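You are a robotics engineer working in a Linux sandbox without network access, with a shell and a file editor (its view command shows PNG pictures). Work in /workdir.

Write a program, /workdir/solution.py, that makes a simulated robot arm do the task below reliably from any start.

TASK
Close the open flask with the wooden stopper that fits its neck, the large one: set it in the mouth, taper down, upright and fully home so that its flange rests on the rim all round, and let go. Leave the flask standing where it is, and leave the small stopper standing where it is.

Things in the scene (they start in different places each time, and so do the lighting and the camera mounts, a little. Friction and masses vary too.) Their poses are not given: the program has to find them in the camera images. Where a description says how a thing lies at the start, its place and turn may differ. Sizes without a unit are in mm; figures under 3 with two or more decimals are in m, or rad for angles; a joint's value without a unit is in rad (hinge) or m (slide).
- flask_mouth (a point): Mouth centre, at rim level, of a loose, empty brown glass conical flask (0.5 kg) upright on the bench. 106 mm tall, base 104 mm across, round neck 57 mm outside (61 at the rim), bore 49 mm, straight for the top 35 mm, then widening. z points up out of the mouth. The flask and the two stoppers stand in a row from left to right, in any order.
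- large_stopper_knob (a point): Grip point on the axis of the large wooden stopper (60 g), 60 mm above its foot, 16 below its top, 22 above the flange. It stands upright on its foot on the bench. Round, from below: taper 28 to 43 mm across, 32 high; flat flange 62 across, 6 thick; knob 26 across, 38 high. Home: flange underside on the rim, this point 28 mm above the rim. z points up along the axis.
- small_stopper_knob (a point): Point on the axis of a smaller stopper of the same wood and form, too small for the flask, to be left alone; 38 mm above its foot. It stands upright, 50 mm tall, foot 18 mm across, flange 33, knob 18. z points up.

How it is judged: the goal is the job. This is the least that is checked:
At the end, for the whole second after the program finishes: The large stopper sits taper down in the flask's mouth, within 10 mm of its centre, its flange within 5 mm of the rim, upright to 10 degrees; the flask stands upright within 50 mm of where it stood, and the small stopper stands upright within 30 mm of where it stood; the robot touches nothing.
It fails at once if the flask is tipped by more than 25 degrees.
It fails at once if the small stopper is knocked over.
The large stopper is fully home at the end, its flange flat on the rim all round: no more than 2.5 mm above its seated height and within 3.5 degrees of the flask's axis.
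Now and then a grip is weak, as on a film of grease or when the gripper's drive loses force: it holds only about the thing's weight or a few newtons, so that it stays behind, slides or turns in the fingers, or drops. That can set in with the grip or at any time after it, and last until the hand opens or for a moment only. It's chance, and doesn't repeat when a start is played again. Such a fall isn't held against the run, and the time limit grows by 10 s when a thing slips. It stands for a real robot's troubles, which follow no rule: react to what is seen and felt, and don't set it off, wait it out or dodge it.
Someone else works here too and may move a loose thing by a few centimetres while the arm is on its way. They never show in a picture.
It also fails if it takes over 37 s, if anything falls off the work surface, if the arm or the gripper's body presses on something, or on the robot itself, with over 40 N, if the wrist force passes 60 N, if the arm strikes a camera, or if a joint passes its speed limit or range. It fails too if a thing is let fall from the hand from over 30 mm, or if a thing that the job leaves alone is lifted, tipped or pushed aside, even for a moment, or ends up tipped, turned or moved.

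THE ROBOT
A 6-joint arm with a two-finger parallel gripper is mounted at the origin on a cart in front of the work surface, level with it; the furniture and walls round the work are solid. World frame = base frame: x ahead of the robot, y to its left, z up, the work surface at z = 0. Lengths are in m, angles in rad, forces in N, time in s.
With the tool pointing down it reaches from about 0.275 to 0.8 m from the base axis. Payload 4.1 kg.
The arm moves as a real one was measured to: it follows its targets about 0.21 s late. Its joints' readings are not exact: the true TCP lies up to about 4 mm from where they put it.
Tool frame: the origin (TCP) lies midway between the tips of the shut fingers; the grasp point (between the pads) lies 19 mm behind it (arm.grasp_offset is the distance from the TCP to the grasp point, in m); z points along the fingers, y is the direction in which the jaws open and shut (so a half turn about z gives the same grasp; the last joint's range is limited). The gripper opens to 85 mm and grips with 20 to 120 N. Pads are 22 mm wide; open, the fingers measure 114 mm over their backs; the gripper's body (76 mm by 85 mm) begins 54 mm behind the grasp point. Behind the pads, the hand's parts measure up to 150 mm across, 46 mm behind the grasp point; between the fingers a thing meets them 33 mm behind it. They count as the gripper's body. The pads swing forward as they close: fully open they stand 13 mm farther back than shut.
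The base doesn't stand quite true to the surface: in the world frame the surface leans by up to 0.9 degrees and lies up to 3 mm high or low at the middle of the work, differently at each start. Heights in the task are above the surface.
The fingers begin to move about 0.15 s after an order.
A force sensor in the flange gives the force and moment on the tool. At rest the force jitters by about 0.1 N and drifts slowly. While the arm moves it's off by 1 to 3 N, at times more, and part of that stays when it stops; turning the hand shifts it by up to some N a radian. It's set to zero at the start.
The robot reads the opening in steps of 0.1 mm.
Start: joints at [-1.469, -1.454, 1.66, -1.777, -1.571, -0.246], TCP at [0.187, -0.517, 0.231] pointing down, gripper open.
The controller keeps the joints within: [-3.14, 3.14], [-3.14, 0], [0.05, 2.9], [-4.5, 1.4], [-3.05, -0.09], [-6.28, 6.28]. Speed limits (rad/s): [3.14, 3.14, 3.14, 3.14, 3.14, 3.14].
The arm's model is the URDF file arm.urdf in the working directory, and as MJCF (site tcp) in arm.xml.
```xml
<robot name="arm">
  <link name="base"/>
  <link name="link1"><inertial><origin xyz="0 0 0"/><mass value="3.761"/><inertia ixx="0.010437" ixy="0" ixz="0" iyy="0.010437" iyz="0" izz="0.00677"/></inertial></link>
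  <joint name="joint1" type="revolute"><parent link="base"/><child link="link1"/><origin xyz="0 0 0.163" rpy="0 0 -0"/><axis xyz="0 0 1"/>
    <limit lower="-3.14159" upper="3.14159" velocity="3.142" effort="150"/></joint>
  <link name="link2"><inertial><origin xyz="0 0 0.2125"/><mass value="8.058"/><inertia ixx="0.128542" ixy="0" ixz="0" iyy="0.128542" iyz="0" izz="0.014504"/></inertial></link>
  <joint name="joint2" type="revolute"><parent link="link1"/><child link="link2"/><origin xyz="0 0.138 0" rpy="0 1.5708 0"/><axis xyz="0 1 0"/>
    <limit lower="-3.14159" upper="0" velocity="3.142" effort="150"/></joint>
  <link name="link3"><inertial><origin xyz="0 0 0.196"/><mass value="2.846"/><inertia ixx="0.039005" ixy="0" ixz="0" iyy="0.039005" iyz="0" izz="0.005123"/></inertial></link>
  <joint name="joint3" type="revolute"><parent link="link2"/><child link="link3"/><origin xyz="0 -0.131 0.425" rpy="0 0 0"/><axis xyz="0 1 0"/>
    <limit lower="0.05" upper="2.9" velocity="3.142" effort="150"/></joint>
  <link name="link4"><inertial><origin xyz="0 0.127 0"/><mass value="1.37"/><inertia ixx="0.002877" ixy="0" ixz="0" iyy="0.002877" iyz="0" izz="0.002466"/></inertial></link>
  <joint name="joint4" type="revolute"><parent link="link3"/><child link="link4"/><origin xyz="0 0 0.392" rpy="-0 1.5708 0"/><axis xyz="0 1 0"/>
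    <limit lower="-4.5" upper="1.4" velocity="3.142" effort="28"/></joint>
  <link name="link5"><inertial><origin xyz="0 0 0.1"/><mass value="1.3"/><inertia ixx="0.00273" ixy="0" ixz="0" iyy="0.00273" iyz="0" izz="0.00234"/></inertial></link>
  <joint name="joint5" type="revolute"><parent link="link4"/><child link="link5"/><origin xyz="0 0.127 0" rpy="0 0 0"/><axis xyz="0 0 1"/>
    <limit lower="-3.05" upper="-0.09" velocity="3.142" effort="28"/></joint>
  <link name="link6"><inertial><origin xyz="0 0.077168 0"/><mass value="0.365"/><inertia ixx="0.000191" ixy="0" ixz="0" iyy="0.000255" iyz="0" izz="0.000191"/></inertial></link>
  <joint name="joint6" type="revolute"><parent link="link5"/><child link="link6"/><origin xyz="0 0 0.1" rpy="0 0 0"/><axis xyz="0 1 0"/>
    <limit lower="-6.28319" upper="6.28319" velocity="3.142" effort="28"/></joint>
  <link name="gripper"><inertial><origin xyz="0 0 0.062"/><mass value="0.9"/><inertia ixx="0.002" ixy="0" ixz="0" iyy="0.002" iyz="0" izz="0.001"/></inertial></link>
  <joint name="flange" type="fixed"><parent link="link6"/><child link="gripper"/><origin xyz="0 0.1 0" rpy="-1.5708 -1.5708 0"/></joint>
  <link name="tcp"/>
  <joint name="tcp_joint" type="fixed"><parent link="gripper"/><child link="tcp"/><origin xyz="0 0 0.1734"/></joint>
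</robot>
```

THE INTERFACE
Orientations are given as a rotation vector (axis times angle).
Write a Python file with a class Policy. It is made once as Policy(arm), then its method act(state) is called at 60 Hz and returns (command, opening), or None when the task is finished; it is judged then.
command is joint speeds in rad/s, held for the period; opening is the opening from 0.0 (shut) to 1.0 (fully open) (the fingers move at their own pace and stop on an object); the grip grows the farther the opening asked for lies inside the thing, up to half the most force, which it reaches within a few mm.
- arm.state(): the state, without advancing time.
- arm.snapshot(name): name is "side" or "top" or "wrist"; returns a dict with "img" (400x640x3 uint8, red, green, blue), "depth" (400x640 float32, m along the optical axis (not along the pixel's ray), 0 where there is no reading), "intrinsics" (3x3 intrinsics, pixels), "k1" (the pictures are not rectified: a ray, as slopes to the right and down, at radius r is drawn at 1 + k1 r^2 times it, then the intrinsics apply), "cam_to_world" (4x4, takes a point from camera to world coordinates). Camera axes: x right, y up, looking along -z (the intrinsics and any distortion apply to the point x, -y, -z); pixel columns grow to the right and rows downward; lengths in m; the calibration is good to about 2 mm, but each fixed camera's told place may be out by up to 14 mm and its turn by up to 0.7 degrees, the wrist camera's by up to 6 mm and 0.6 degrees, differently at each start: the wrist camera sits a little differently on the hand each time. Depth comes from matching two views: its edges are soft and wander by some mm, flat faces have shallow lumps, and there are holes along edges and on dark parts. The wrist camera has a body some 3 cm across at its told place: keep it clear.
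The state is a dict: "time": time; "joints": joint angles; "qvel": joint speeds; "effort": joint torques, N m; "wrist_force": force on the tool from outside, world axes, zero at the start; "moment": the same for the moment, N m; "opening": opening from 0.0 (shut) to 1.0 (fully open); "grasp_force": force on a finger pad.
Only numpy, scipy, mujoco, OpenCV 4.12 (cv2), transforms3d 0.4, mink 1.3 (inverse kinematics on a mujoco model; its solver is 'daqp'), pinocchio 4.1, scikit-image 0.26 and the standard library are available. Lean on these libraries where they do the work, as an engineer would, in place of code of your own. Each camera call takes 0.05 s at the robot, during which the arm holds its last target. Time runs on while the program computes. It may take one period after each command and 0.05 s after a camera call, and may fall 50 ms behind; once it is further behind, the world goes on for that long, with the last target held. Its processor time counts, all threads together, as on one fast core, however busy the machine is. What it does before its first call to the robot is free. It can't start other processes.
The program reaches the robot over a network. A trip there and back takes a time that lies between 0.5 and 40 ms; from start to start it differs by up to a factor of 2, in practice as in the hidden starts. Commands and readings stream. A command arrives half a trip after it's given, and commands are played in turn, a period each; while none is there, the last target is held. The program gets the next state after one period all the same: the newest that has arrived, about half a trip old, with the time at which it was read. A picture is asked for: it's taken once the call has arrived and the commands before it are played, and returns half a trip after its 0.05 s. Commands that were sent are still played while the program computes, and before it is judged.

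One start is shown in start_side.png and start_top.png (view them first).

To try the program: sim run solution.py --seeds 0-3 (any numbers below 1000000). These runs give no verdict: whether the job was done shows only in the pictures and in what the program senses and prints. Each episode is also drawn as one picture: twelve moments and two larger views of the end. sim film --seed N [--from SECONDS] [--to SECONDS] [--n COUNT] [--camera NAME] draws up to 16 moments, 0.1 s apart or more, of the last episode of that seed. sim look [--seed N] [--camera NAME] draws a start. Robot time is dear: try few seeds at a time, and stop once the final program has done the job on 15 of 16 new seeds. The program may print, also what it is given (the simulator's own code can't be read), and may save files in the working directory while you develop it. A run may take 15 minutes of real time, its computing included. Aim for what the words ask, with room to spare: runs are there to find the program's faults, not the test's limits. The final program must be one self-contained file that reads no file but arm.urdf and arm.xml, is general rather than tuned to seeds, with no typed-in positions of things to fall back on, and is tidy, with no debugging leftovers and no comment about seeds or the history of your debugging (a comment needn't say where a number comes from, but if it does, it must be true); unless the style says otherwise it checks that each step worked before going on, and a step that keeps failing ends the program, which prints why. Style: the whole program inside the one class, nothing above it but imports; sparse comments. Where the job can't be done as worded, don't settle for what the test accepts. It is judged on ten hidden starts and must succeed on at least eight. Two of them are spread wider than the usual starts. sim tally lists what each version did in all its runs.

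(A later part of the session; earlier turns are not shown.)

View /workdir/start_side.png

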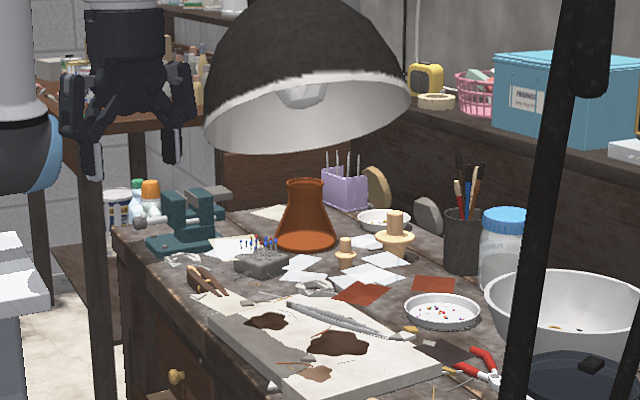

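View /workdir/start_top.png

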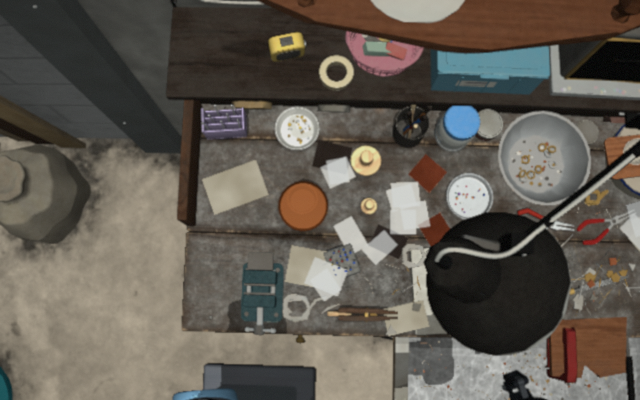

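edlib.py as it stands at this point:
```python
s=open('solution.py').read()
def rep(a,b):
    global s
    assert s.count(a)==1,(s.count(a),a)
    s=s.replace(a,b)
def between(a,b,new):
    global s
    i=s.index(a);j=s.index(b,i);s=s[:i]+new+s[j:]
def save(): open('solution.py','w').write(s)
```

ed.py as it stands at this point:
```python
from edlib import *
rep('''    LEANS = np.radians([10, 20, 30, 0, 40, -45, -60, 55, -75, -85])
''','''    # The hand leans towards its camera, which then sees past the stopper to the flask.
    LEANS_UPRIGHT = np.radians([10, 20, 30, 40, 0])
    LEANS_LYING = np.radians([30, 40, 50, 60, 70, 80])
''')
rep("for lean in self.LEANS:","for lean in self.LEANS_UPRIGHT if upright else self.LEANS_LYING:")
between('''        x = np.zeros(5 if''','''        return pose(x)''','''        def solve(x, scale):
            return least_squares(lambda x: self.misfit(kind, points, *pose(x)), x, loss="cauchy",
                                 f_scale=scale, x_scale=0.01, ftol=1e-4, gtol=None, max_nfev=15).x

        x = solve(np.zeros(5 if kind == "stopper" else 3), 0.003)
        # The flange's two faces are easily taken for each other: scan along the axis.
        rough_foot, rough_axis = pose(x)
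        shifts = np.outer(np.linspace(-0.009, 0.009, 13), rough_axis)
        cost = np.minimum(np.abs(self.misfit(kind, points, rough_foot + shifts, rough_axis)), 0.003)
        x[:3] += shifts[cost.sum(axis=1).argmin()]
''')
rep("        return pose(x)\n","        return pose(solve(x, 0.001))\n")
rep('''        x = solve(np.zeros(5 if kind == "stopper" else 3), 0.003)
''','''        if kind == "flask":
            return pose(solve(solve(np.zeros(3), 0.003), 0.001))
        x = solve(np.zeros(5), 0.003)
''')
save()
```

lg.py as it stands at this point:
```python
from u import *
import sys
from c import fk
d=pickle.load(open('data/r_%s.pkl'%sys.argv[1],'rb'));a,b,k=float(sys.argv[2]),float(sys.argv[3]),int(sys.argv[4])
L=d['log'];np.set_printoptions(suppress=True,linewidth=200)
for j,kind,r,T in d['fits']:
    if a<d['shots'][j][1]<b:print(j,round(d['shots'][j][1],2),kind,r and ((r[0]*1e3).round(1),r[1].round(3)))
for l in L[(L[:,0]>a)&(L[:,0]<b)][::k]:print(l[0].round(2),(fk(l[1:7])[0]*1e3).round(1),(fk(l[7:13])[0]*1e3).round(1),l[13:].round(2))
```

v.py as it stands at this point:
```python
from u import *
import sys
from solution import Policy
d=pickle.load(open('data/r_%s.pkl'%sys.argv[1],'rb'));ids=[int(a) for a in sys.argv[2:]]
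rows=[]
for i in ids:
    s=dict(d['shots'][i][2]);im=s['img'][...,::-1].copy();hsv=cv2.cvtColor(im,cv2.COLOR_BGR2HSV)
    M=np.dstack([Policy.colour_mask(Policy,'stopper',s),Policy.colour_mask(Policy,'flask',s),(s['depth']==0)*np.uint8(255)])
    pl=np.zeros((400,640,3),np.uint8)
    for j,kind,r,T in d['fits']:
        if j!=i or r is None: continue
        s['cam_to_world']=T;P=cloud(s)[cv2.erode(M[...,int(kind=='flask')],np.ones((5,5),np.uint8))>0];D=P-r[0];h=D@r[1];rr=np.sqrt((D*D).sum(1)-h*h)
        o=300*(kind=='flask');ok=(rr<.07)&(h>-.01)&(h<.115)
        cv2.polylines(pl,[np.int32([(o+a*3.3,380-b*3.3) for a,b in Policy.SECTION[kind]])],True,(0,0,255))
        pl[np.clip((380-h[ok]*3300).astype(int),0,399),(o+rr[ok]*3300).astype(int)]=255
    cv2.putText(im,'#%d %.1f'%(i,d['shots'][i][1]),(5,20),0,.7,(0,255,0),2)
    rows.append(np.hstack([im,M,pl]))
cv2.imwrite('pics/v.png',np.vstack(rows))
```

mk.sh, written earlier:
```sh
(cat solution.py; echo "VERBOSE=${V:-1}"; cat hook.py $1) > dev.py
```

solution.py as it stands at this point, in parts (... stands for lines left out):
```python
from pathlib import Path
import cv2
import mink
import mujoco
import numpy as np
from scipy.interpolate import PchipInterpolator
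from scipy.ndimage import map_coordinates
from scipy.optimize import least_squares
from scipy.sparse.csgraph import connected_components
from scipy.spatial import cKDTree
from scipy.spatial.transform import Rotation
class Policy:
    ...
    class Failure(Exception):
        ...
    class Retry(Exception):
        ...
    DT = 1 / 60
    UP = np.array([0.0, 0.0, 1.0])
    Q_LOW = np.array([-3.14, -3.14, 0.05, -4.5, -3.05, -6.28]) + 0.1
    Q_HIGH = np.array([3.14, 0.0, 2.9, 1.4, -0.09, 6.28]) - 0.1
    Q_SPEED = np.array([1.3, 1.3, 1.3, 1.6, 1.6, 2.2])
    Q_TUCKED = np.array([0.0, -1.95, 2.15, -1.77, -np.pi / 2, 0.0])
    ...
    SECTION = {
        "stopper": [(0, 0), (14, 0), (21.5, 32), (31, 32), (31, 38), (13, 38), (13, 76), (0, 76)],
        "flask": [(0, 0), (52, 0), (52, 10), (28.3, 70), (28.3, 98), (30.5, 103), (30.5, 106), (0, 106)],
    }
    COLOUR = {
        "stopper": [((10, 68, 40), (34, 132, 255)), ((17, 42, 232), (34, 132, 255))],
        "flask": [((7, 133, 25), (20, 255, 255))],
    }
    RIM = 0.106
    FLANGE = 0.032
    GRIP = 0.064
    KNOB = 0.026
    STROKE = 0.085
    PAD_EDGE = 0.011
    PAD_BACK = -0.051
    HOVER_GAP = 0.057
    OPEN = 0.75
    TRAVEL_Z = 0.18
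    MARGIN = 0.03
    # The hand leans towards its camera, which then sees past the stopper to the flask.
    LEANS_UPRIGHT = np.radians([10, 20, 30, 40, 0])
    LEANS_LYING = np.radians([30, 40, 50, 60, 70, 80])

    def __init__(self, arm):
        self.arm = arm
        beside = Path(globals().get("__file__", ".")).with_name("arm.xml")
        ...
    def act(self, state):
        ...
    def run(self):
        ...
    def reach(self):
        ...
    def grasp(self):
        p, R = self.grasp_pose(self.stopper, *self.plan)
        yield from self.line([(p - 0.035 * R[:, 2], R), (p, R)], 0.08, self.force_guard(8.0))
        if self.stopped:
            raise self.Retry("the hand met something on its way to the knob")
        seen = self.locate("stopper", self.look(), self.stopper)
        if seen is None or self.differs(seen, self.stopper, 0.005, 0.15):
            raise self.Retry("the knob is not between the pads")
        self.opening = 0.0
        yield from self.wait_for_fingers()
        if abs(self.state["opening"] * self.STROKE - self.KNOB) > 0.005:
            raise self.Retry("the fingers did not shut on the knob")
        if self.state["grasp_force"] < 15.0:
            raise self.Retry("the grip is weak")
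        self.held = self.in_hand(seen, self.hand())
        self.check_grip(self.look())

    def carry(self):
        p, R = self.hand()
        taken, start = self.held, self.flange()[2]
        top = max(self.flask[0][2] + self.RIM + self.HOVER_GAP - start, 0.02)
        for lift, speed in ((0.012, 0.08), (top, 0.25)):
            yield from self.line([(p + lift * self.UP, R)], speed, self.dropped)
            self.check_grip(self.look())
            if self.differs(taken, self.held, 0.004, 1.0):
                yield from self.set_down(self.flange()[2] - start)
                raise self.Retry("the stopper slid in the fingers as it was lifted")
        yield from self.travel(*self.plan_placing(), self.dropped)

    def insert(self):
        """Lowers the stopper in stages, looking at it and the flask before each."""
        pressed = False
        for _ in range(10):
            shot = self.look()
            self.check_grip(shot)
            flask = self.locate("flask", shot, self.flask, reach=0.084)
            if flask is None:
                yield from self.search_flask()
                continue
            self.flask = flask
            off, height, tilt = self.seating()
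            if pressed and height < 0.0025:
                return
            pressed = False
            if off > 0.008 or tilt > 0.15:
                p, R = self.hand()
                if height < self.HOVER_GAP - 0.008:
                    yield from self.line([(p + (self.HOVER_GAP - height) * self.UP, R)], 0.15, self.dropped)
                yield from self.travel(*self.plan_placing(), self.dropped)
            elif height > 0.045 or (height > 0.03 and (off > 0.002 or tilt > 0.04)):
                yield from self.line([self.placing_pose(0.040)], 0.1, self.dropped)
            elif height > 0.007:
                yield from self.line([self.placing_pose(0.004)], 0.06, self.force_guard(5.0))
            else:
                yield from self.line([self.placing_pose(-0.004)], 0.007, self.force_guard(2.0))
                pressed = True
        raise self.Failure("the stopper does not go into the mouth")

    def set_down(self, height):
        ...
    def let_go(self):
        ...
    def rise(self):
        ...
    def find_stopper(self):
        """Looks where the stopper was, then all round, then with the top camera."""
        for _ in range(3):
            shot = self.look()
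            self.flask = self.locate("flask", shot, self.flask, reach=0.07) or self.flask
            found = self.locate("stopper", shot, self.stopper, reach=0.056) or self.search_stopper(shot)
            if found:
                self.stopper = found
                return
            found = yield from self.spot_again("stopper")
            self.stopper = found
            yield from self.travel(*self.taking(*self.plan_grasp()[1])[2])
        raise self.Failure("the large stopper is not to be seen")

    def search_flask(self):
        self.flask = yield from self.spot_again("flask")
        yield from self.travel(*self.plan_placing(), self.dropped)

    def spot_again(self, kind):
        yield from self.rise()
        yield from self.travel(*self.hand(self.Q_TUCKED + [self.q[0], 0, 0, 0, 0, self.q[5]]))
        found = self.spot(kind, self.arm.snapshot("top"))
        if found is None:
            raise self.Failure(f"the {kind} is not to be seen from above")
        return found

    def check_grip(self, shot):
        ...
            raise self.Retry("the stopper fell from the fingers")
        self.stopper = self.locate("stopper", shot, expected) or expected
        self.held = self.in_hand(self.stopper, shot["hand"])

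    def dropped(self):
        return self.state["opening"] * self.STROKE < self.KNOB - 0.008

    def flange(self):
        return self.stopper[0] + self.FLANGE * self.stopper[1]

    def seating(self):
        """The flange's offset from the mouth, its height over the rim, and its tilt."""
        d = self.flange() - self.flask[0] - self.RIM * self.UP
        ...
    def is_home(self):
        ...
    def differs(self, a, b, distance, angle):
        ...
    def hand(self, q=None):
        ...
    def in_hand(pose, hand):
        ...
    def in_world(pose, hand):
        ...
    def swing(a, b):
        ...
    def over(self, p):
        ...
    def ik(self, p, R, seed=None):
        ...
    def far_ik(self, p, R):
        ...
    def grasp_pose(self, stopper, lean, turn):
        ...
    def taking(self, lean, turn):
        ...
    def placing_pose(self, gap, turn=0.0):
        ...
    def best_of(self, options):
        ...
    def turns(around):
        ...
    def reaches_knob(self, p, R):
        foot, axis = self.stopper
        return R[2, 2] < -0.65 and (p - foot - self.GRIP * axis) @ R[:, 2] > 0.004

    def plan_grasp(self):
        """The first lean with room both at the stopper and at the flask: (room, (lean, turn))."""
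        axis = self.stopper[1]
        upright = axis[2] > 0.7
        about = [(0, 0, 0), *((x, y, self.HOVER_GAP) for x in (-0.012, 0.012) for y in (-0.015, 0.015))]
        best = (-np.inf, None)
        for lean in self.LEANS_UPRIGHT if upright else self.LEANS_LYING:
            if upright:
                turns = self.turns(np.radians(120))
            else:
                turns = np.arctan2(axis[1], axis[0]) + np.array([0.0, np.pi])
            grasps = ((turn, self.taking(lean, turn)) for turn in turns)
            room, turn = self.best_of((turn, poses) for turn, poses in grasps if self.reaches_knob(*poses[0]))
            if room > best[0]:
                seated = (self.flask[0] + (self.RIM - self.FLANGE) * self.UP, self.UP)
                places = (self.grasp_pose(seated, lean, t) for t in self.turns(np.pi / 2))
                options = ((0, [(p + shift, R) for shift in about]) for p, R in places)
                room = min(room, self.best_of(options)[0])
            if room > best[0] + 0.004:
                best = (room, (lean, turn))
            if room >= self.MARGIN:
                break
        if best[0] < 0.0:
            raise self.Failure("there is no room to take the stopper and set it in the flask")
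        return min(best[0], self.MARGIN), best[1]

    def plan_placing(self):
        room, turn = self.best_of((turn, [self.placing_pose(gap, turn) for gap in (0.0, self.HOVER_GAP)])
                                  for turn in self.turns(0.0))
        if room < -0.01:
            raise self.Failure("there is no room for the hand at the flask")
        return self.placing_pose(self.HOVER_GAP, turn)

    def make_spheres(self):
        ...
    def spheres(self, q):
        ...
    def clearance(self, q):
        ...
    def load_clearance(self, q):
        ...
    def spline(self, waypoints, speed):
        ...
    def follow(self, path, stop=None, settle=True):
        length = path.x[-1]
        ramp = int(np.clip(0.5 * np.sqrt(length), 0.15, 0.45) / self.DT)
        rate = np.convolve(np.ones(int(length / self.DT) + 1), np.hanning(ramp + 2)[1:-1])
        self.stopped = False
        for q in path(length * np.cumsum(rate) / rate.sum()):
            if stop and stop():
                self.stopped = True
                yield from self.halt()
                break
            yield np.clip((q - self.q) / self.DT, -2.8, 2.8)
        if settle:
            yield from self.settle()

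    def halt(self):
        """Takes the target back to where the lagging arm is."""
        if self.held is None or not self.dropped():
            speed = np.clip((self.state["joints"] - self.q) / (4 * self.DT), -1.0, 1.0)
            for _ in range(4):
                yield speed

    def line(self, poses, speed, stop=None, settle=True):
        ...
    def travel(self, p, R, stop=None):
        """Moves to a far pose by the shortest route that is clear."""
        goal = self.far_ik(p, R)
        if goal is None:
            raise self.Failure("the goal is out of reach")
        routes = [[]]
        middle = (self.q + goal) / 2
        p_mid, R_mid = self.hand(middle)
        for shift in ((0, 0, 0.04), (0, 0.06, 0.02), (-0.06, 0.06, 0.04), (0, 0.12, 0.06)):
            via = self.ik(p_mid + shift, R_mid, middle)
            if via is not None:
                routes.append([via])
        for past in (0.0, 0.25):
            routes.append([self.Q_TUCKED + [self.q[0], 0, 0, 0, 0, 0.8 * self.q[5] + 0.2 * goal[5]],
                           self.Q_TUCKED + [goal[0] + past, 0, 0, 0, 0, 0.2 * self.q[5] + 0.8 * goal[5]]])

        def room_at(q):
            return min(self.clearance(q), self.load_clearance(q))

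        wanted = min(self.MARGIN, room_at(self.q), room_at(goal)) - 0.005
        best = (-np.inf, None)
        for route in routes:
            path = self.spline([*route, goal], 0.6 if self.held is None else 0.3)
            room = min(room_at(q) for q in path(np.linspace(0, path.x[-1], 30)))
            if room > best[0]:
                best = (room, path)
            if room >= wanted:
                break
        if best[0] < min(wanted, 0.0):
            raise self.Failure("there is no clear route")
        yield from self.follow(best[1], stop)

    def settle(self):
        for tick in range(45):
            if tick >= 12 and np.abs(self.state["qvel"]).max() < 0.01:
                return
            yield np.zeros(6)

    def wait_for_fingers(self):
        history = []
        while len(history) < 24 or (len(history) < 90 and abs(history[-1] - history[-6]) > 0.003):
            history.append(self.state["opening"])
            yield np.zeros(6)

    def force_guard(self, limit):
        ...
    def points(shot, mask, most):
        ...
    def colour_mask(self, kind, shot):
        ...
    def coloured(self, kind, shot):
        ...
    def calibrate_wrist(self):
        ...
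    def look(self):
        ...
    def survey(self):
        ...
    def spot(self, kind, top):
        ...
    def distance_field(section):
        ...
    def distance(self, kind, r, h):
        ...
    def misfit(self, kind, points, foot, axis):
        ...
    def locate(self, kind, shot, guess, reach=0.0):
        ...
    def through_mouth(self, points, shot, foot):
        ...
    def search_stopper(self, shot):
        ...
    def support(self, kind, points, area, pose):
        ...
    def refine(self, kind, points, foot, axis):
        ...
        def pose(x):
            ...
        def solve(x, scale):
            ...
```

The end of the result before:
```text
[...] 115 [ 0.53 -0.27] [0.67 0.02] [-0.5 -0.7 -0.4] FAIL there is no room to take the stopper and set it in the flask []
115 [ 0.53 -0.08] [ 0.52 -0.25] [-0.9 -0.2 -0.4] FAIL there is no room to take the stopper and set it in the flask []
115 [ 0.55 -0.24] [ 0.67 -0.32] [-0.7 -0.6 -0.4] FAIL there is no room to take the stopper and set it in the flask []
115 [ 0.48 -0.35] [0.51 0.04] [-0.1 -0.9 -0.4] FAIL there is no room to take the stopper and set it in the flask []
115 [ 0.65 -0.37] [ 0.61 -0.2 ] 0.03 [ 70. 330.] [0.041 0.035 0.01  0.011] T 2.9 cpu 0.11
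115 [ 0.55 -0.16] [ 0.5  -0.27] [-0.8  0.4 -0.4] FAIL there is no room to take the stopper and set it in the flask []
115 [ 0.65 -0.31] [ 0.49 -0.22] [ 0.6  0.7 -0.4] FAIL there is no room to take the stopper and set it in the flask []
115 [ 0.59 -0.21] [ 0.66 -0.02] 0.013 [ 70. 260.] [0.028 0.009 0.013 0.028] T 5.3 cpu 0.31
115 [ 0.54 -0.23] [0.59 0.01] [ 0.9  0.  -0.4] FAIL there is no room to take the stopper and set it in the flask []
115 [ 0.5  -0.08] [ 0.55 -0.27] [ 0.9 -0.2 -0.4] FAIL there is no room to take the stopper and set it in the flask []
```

```bash
cd /workdir; cat > ed.py <<'E'
from edlib import *
between('''        self.stopped = False
        for q in path''','    def halt','''        targets = path(length * np.cumsum(rate) / rate.sum())
        self.stopped = False
        for q in targets:
            self.stopped = stop is not None and stop()
            if self.stopped:
                yield from self.halt()
                break
            yield np.clip((q - self.q) / self.DT, -2.8, 2.8)
        if settle:
            yield from self.settle(None if self.stopped else stop)

''')
between('    def settle(','    def wait_for','''    def settle(self, stop=None):
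        for tick in range(45):
            if stop is not None and stop():
                self.stopped, stop = True, None
                yield from self.halt()
            elif tick >= 12 and np.abs(self.state["qvel"]).max() < 0.01:
                return
            yield np.zeros(6)

''')
rep('''        if self.state["grasp_force"] < 15.0:
''','''        if self.weak():
''')
rep('''speed, self.dropped)
            self.check_grip(self.look())
            if self.differs(taken, self.held, 0.004, 1.0):
                yield from self.set_down(self.flange()[2] - start)
                raise self.Retry("the stopper slid in the fingers as it was lifted")''','''speed, self.weak)
            self.check_grip(self.look())
            if self.stopped or self.differs(taken, self.held, 0.004, 1.0):
                yield from self.set_down(self.flange()[2] - start)
                raise self.Retry("the grip gave way as the stopper was lifted")''')
rep('''    def flange(self):''','''    def weak(self):
        return self.state["grasp_force"] < 15.0

    def flange(self):''')
rep('''        if self.held is None or not self.dropped():
            speed = np.clip((self.state["joints"] - self.q) / (4 * self.DT), -1.0, 1.0)
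            for _ in range(4):
                yield speed
''','''        speed = np.clip((self.state["joints"] - self.q) / (4 * self.DT), -0.5, 0.5)
        for _ in range(4):
            yield speed
''')
rep('''        pressed = False
        for _ in range(10):''','''        pressed = searched = False
        for _ in range(10):''')
rep('''                yield from self.search_flask()
                continue
''','''                if searched:
                    raise self.Failure("the flask is not to be seen below the stopper")
                searched = True
                self.flask = yield from self.spot_again("flask")
                yield from self.travel(*self.plan_placing(), self.dropped)
                continue
''')
between('    def search_flask','    def spot_again','')
rep("if pressed and height < 0.0025:","if pressed and height < (0.007 if self.stopped else 0.0025):")
rep('''            found = yield from self.spot_again("stopper")
            self.stopper = found
''','''            self.stopper = yield from self.spot_again("stopper")
''')
rep("+ np.array([0.0, np.pi])","+ np.radians([0, 180, 20, -20, 160, 200, 40, -40])")
rep("R[2, 2] < -0.65","R[2, 2] < -0.6")
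rep('''        if best[0] < 0.0:
            raise self.Failure("there is no room to''','''        if best[0] < self.LEAST_ROOM:
            raise self.Failure("there is no room to''')
rep("if room < -0.01:","if room < self.LEAST_ROOM:")
rep("min(wanted, 0.0)","min(wanted, self.LEAST_ROOM)")
rep('''    MARGIN = 0.03
''','''    # Room wanted round the robot's spheres, and the least accepted (they stand proud of the robot).
    MARGIN = 0.03
    LEAST_ROOM = -0.005
''')
save()
E
python3 ed.py; python3 pl.py | grep -v '^0' | cut -c1-100
cat > drop.py <<'E'
_H=Policy
class Policy(_H):
    n=None
    def plan_placing(s):
        if s.n is None: s.n=0; s.when=int(np.random.default_rng().integers(8,30))
        return super().plan_placing()
    def act(s,st):
        r=super().act(st)
        if s.n is not None and r is not None:
            s.n+=1
            if s.when<s.n<s.when+14: return r[0],0.45
        return r
E
V=0 sh mk.sh drop.py; sim run dev.py --seeds 4-5
```

```text
62 [ 0.57 -0.35] [ 0.6  -0.12] 0.006 [ 40. 172.] [0.038 0.003 0.006 0.029] T 2.8 cpu 0.14
62 [ 0.62 -0.32] [ 0.48 -0.36] 0.011 [ 70. 147.] [0.034 0.019 0.019 0.028] T 3.0 cpu 0.69
62 [ 0.48 -0.32] [ 0.53 -0.15] 0.026 [80. 41.] [0.026 0.026 0.008 0.008] T 3.0 cpu 0.30
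62 [ 0.57 -0.21] [0.59 0.03] 0.03 [ 30. 345.] [0.085 0.063 0.067 0.029] T 2.8 cpu 0.02
62 [ 0.65 -0.37] [ 0.55 -0.15] -0.005 [80. 63.] [ 0.032 -0.005 -0.009  0.015] T 3.3 cpu 0.25
62 [ 0.52 -0.22] [ 0.67 -0.11] 0.03 [30. 51.] [0.051 0.033 0.035 0.029] T 2.4 cpu 0.10
62 [ 0.68 -0.39] [ 0.55 -0.36] [-0.6 -0.7  0.5] FAIL there is no room to take the stopper and set it
62 [ 0.59 -0.04] [ 0.53 -0.27] 0.03 [ 40. 117.] [0.046 0.045 0.045 0.029] T 2.7 cpu 0.05
62 [ 0.63 -0.34] [ 0.64 -0.03] 0.004 [ 30. 224.] [0.018 0.004 0.004 0.009] T 3.3 cpu 0.20
62 [ 0.6  -0.31] [ 0.52 -0.18] 0.025 [40. 28.] [0.049 0.025 0.021 0.025] T 2.6 cpu 0.16
62 [ 0.57 -0.16] [ 0.51 -0.06] 0.03 [ 60. 300.] [0.071 0.037 0.037 0.029] T 3.2 cpu 0.19
62 [ 0.66 -0.17] [ 0.53 -0.32] 0.03 [ 30. 355.] [0.085 0.053 0.05  0.029] T 2.5 cpu 0.02
62 [ 0.55 -0.12] [ 0.57 -0.37] 0.03 [ 50. 100.] [0.069 0.042 0.042 0.029] T 2.8 cpu 0.17
62 [ 0.48 -0.03] [0.64 0.01] [-0.5 -0.8  0.5] FAIL there is no room to take the stopper and set it i
115 [ 0.55 -0.1 ] [ 0.51 -0.24] [-0.9 -0.2 -0.4] FAIL there is no room to take the stopper and set i
115 [ 0.56 -0.34] [ 0.67 -0.09] [ 0.5 -0.8 -0.4] FAIL there is no room to take the stopper and set i
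115 [ 0.52 -0.35] [ 0.57 -0.12] 0.014 [ 70. 318.] [0.014 0.013 0.009 0.009] T 3.2 cpu 0.12
115 [ 0.68 -0.22] [ 0.53 -0.04] 0.019 [ 80. 348.] [0.083 0.043 0.043 0.016] T 3.1 cpu 0.22
115 [ 0.53 -0.27] [0.67 0.02] [-0.5 -0.7 -0.4] FAIL there is no room to take the stopper and set it 
115 [ 0.53 -0.08] [ 0.52 -0.25] [-0.9 -0.2 -0.4] FAIL there is no room to take the stopper and set i
115 [ 0.55 -0.24] [ 0.67 -0.32] [-0.7 -0.6 -0.4] FAIL there is no room to take the stopper and set i
115 [ 0.48 -0.35] [0.51 0.04] [-0.1 -0.9 -0.4] FAIL there is no room to take the stopper and set it 
115 [ 0.65 -0.37] [ 0.61 -0.2 ] 0.03 [ 70. 330.] [0.041 0.035 0.01  0.011] T 2.9 cpu 0.09
115 [ 0.55 -0.16] [ 0.5  -0.27] [-0.8  0.4 -0.4] FAIL there is no room to take the stopper and set i
115 [ 0.65 -0.31] [ 0.49 -0.22] [ 0.6  0.7 -0.4] FAIL there is no room to take the stopper and set i
115 [ 0.59 -0.21] [ 0.66 -0.02] 0.013 [ 70. 260.] [0.028 0.009 0.013 0.028] T 5.3 cpu 0.29
115 [ 0.54 -0.23] [0.59 0.01] [ 0.9  0.  -0.4] FAIL there is no room to take the stopper and set it 
115 [ 0.5  -0.08] [ 0.55 -0.27] -0.002 [ 80. 167.] [ 0.072 -0.007  0.     0.022] T 3.7 cpu 0.14
seed 4: ran (35.03 s, 0.79 s of it while the program computed)
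  peaks (forces smoothed over 0.04 s; joint_speed as a share of its limit): {'wrist_N': 5.98, 'joint_speed': 0.62}
  printed:
    0.0 plan 0.03 [ 20. 120.] cpu 0.12 stopper [ 0.603 -0.062  0.   ] [0. 0. 1.] flask [ 0.53  -0.273  0.   ]
    10.1 s: the stopper fell from the fingers
    12.0 #10 stopper None [1.45 0.99]  F [ 6.6  6.1 -0.6]
    search (array([ 0.61659129, -0.12358342,  0.01002777]), array([0.88735402, 0.04944701, 0.45842974])) cpu 1.6143797059999994
    12.0 seating off 187.6 h -81.5 tilt 62.7
    12.0 plan 0.03 [ 80. 183.] cpu 0.30 stopper [ 0.617 -0.124  0.01 ] [0.89 0.05 0.46] flask [ 0.547 -0.282  0.   ]
    19.0 s: the grip gave way as the stopper was lifted
    20.6 seating off 190.6 h -86.0 tilt 62.4
    20.6 plan 0.023 [ 70. 184.] cpu 0.28 stopper [ 0.62  -0.124  0.012] [0.88 0.07 0.46] flask [ 0.547 -0.283  0.007]
    30.4 #24 stopper None [9.74 1.  ]  F [ 2.5  7.6 -3.9]
    31.6 #25 stopper None [9.42 1.  ]  F [ 2.2  7.5 -1.1]
    33.3 #26 stopper None [9.56 1.  ]  F [ 2.5  7.1 -2.5]
    search (array([ 0.79612769, -0.039082  ,  0.05406968]), array([-0.97677551,  0.01073741, -0.21399606])) cpu 1.1954413899999992
    33.3 seating off 324.5 h -62.1 tilt 102.4
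    Giving up: there is no room to take the stopper and set it in the flask
    dump 17553257 mount [1.5 0.6 5.3]
seed 5: ran (13.32 s, 0.31 s of it while the program computed)
  peaks (forces smoothed over 0.04 s; joint_speed as a share of its limit): {'wrist_N': 3.14, 'joint_speed': 0.75}
  printed:
    0.0 plan 0.03 [ 10. 120.] cpu 0.02 stopper [ 0.52  -0.261  0.   ] [0. 0. 1.] flask [ 0.586 -0.124  0.   ]
    9.8 s: the stopper fell from the fingers
    11.7 #10 stopper None [0 0 0]  F [ 2.1 -5.1  0.4]
    search (array([ 0.52942894, -0.25382368,  0.04083717]), array([-0.51952903, -0.72664947, -0.44952212])) cpu 0.9645359440000005
    11.7 seating off 177.7 h -77.5 tilt 116.7
    Giving up: there is no room to take the stopper and set it in the flask
    dump 17553820 mount [4.8 1.8 2.6]
seed 4 drawn, picture: /workdir/pics/film_21_4.png
seed 5 drawn, picture: /workdir/pics/film_21_5.png
2 run
```

View /workdir/pics/film_21_4.png

```bash
cd /workdir; python3 lg.py 17553257 11 34 1000;  python3 v.py 17553257 10 15 24 26
```

View /workdir/pics/v.png

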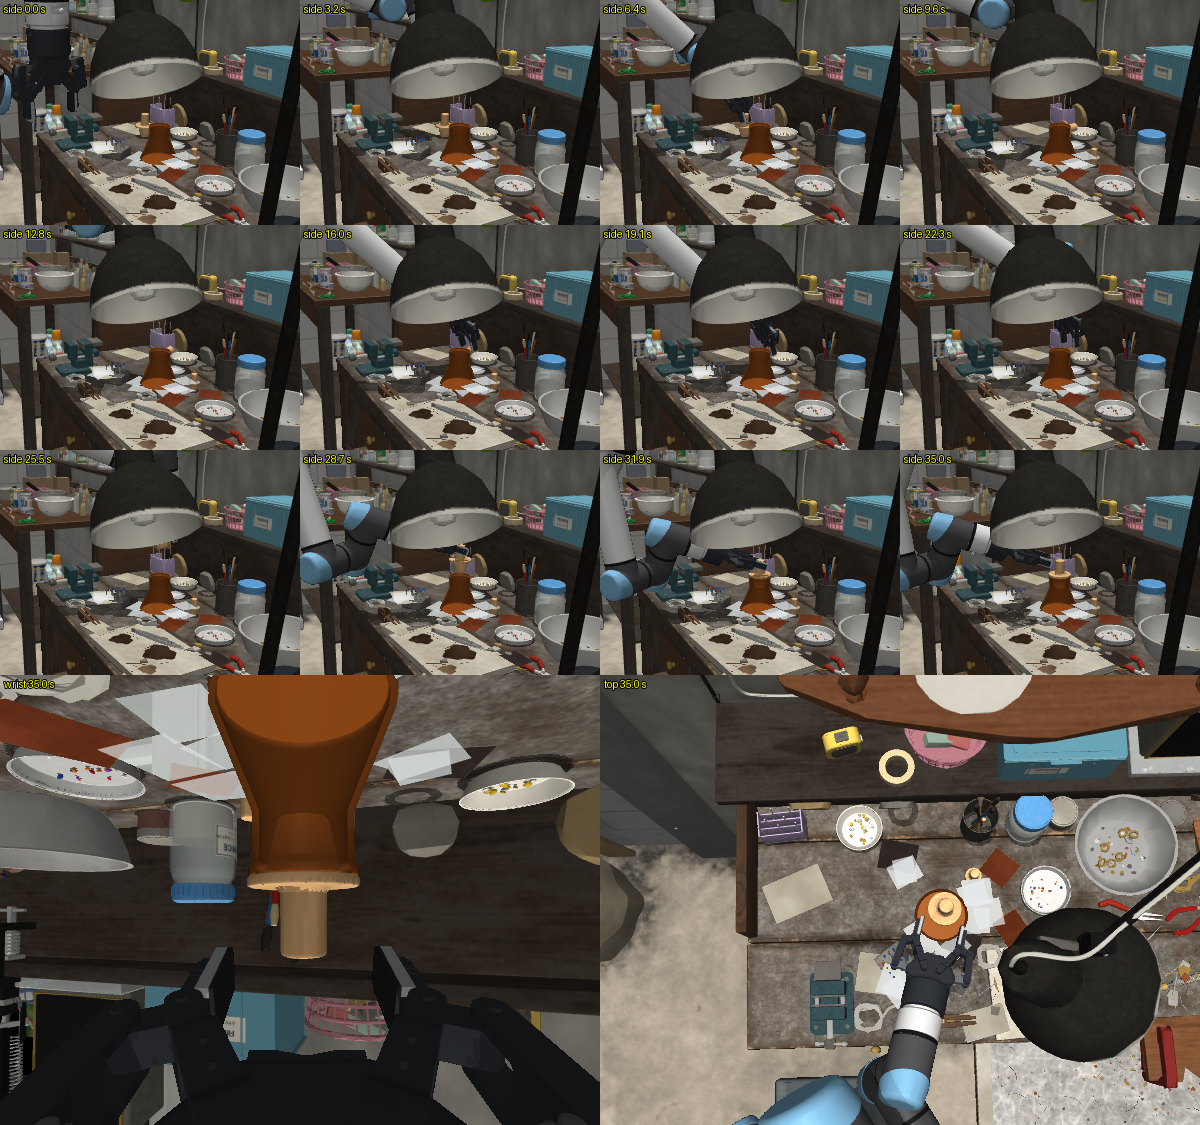

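```text
10 11.98 flask (array([ 546.7, -281.8,    0.2]), array([0., 0., 1.]))
10 11.98 stopper None
10 11.98 stopper (array([ 616.6, -123.6,   10. ]), array([0.887, 0.049, 0.458]))
11 13.82 flask (array([ 546.6, -281.6,    3.9]), array([0., 0., 1.]))
11 13.82 stopper (array([ 618. , -124. ,   10.7]), array([0.882, 0.057, 0.468]))
12 15.21 flask (array([ 546.8, -282.9,    6. ]), array([0., 0., 1.]))
12 15.21 stopper (array([ 617.7, -123.3,   11.9]), array([0.885, 0.056, 0.462]))
13 16.53 stopper (array([ 617.4, -123.1,   12.2]), array([0.885, 0.05 , 0.463]))
14 17.21 stopper (array([ 617.6, -123.5,   12.2]), array([0.886, 0.057, 0.461]))
15 17.98 stopper (array([ 620.8, -123.8,   16.6]), array([0.832, 0.061, 0.551]))
16 20.62 flask (array([ 546.5, -283.2,    6.7]), array([0., 0., 1.]))
16 20.62 stopper (array([ 620. , -124.1,   11.9]), array([0.884, 0.065, 0.464]))
17 21.63 flask (array([ 547.5, -282.3,    3.7]), array([0., 0., 1.]))
17 21.63 stopper (array([ 619.9, -124. ,   11.8]), array([0.883, 0.061, 0.466]))
18 22.94 stopper (array([ 620.3, -124. ,   12.8]), array([0.886, 0.063, 0.46 ]))
19 23.62 stopper (array([ 620.4, -124.3,   12.7]), array([0.887, 0.063, 0.458]))
20 24.41 stopper (array([ 620.5, -124.1,   24. ]), array([0.885, 0.059, 0.462]))
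21 25.84 stopper (array([ 620.3, -124.2,  151.3]), array([0.885, 0.058, 0.462]))
22 28.07 stopper (array([ 547.2, -282.2,  134.8]), array([0.005, 0.002, 1.   ]))
22 28.07 flask (array([ 548.2, -280.3,    1.3]), array([0., 0., 1.]))
23 29.02 stopper (array([ 548.2, -280.1,  115.2]), array([-0.002, -0.005,  1.   ]))
23 29.02 flask (array([ 548.2, -280.1,    1.7]), array([0., 0., 1.]))
24 30.41 stopper None
24 30.41 flask (array([ 548.1, -280.1,    2.9]), array([0., 0., 1.]))
25 31.6 stopper None
25 31.6 flask (array([ 547.9, -280.3,    2.9]), array([0., 0., 1.]))
26 33.33 flask (array([ 548.3, -280.4,    3.3]), array([0., 0., 1.]))
26 33.33 stopper None
26 33.33 stopper (array([796.1, -39.1,  54.1]), array([-0.977,  0.011, -0.214]))
11.02 [ 567.8 -253.3  178. ] [ 567.7 -253.3  178.2] [ 6.53  6.58 -0.63  0.75  0.    0.75]
29.39 [ 565.3 -285.   171.8] [ 565.3 -285.   165.3] [ 2.36  7.45 -2.81  0.29 58.83  0.  ]
```

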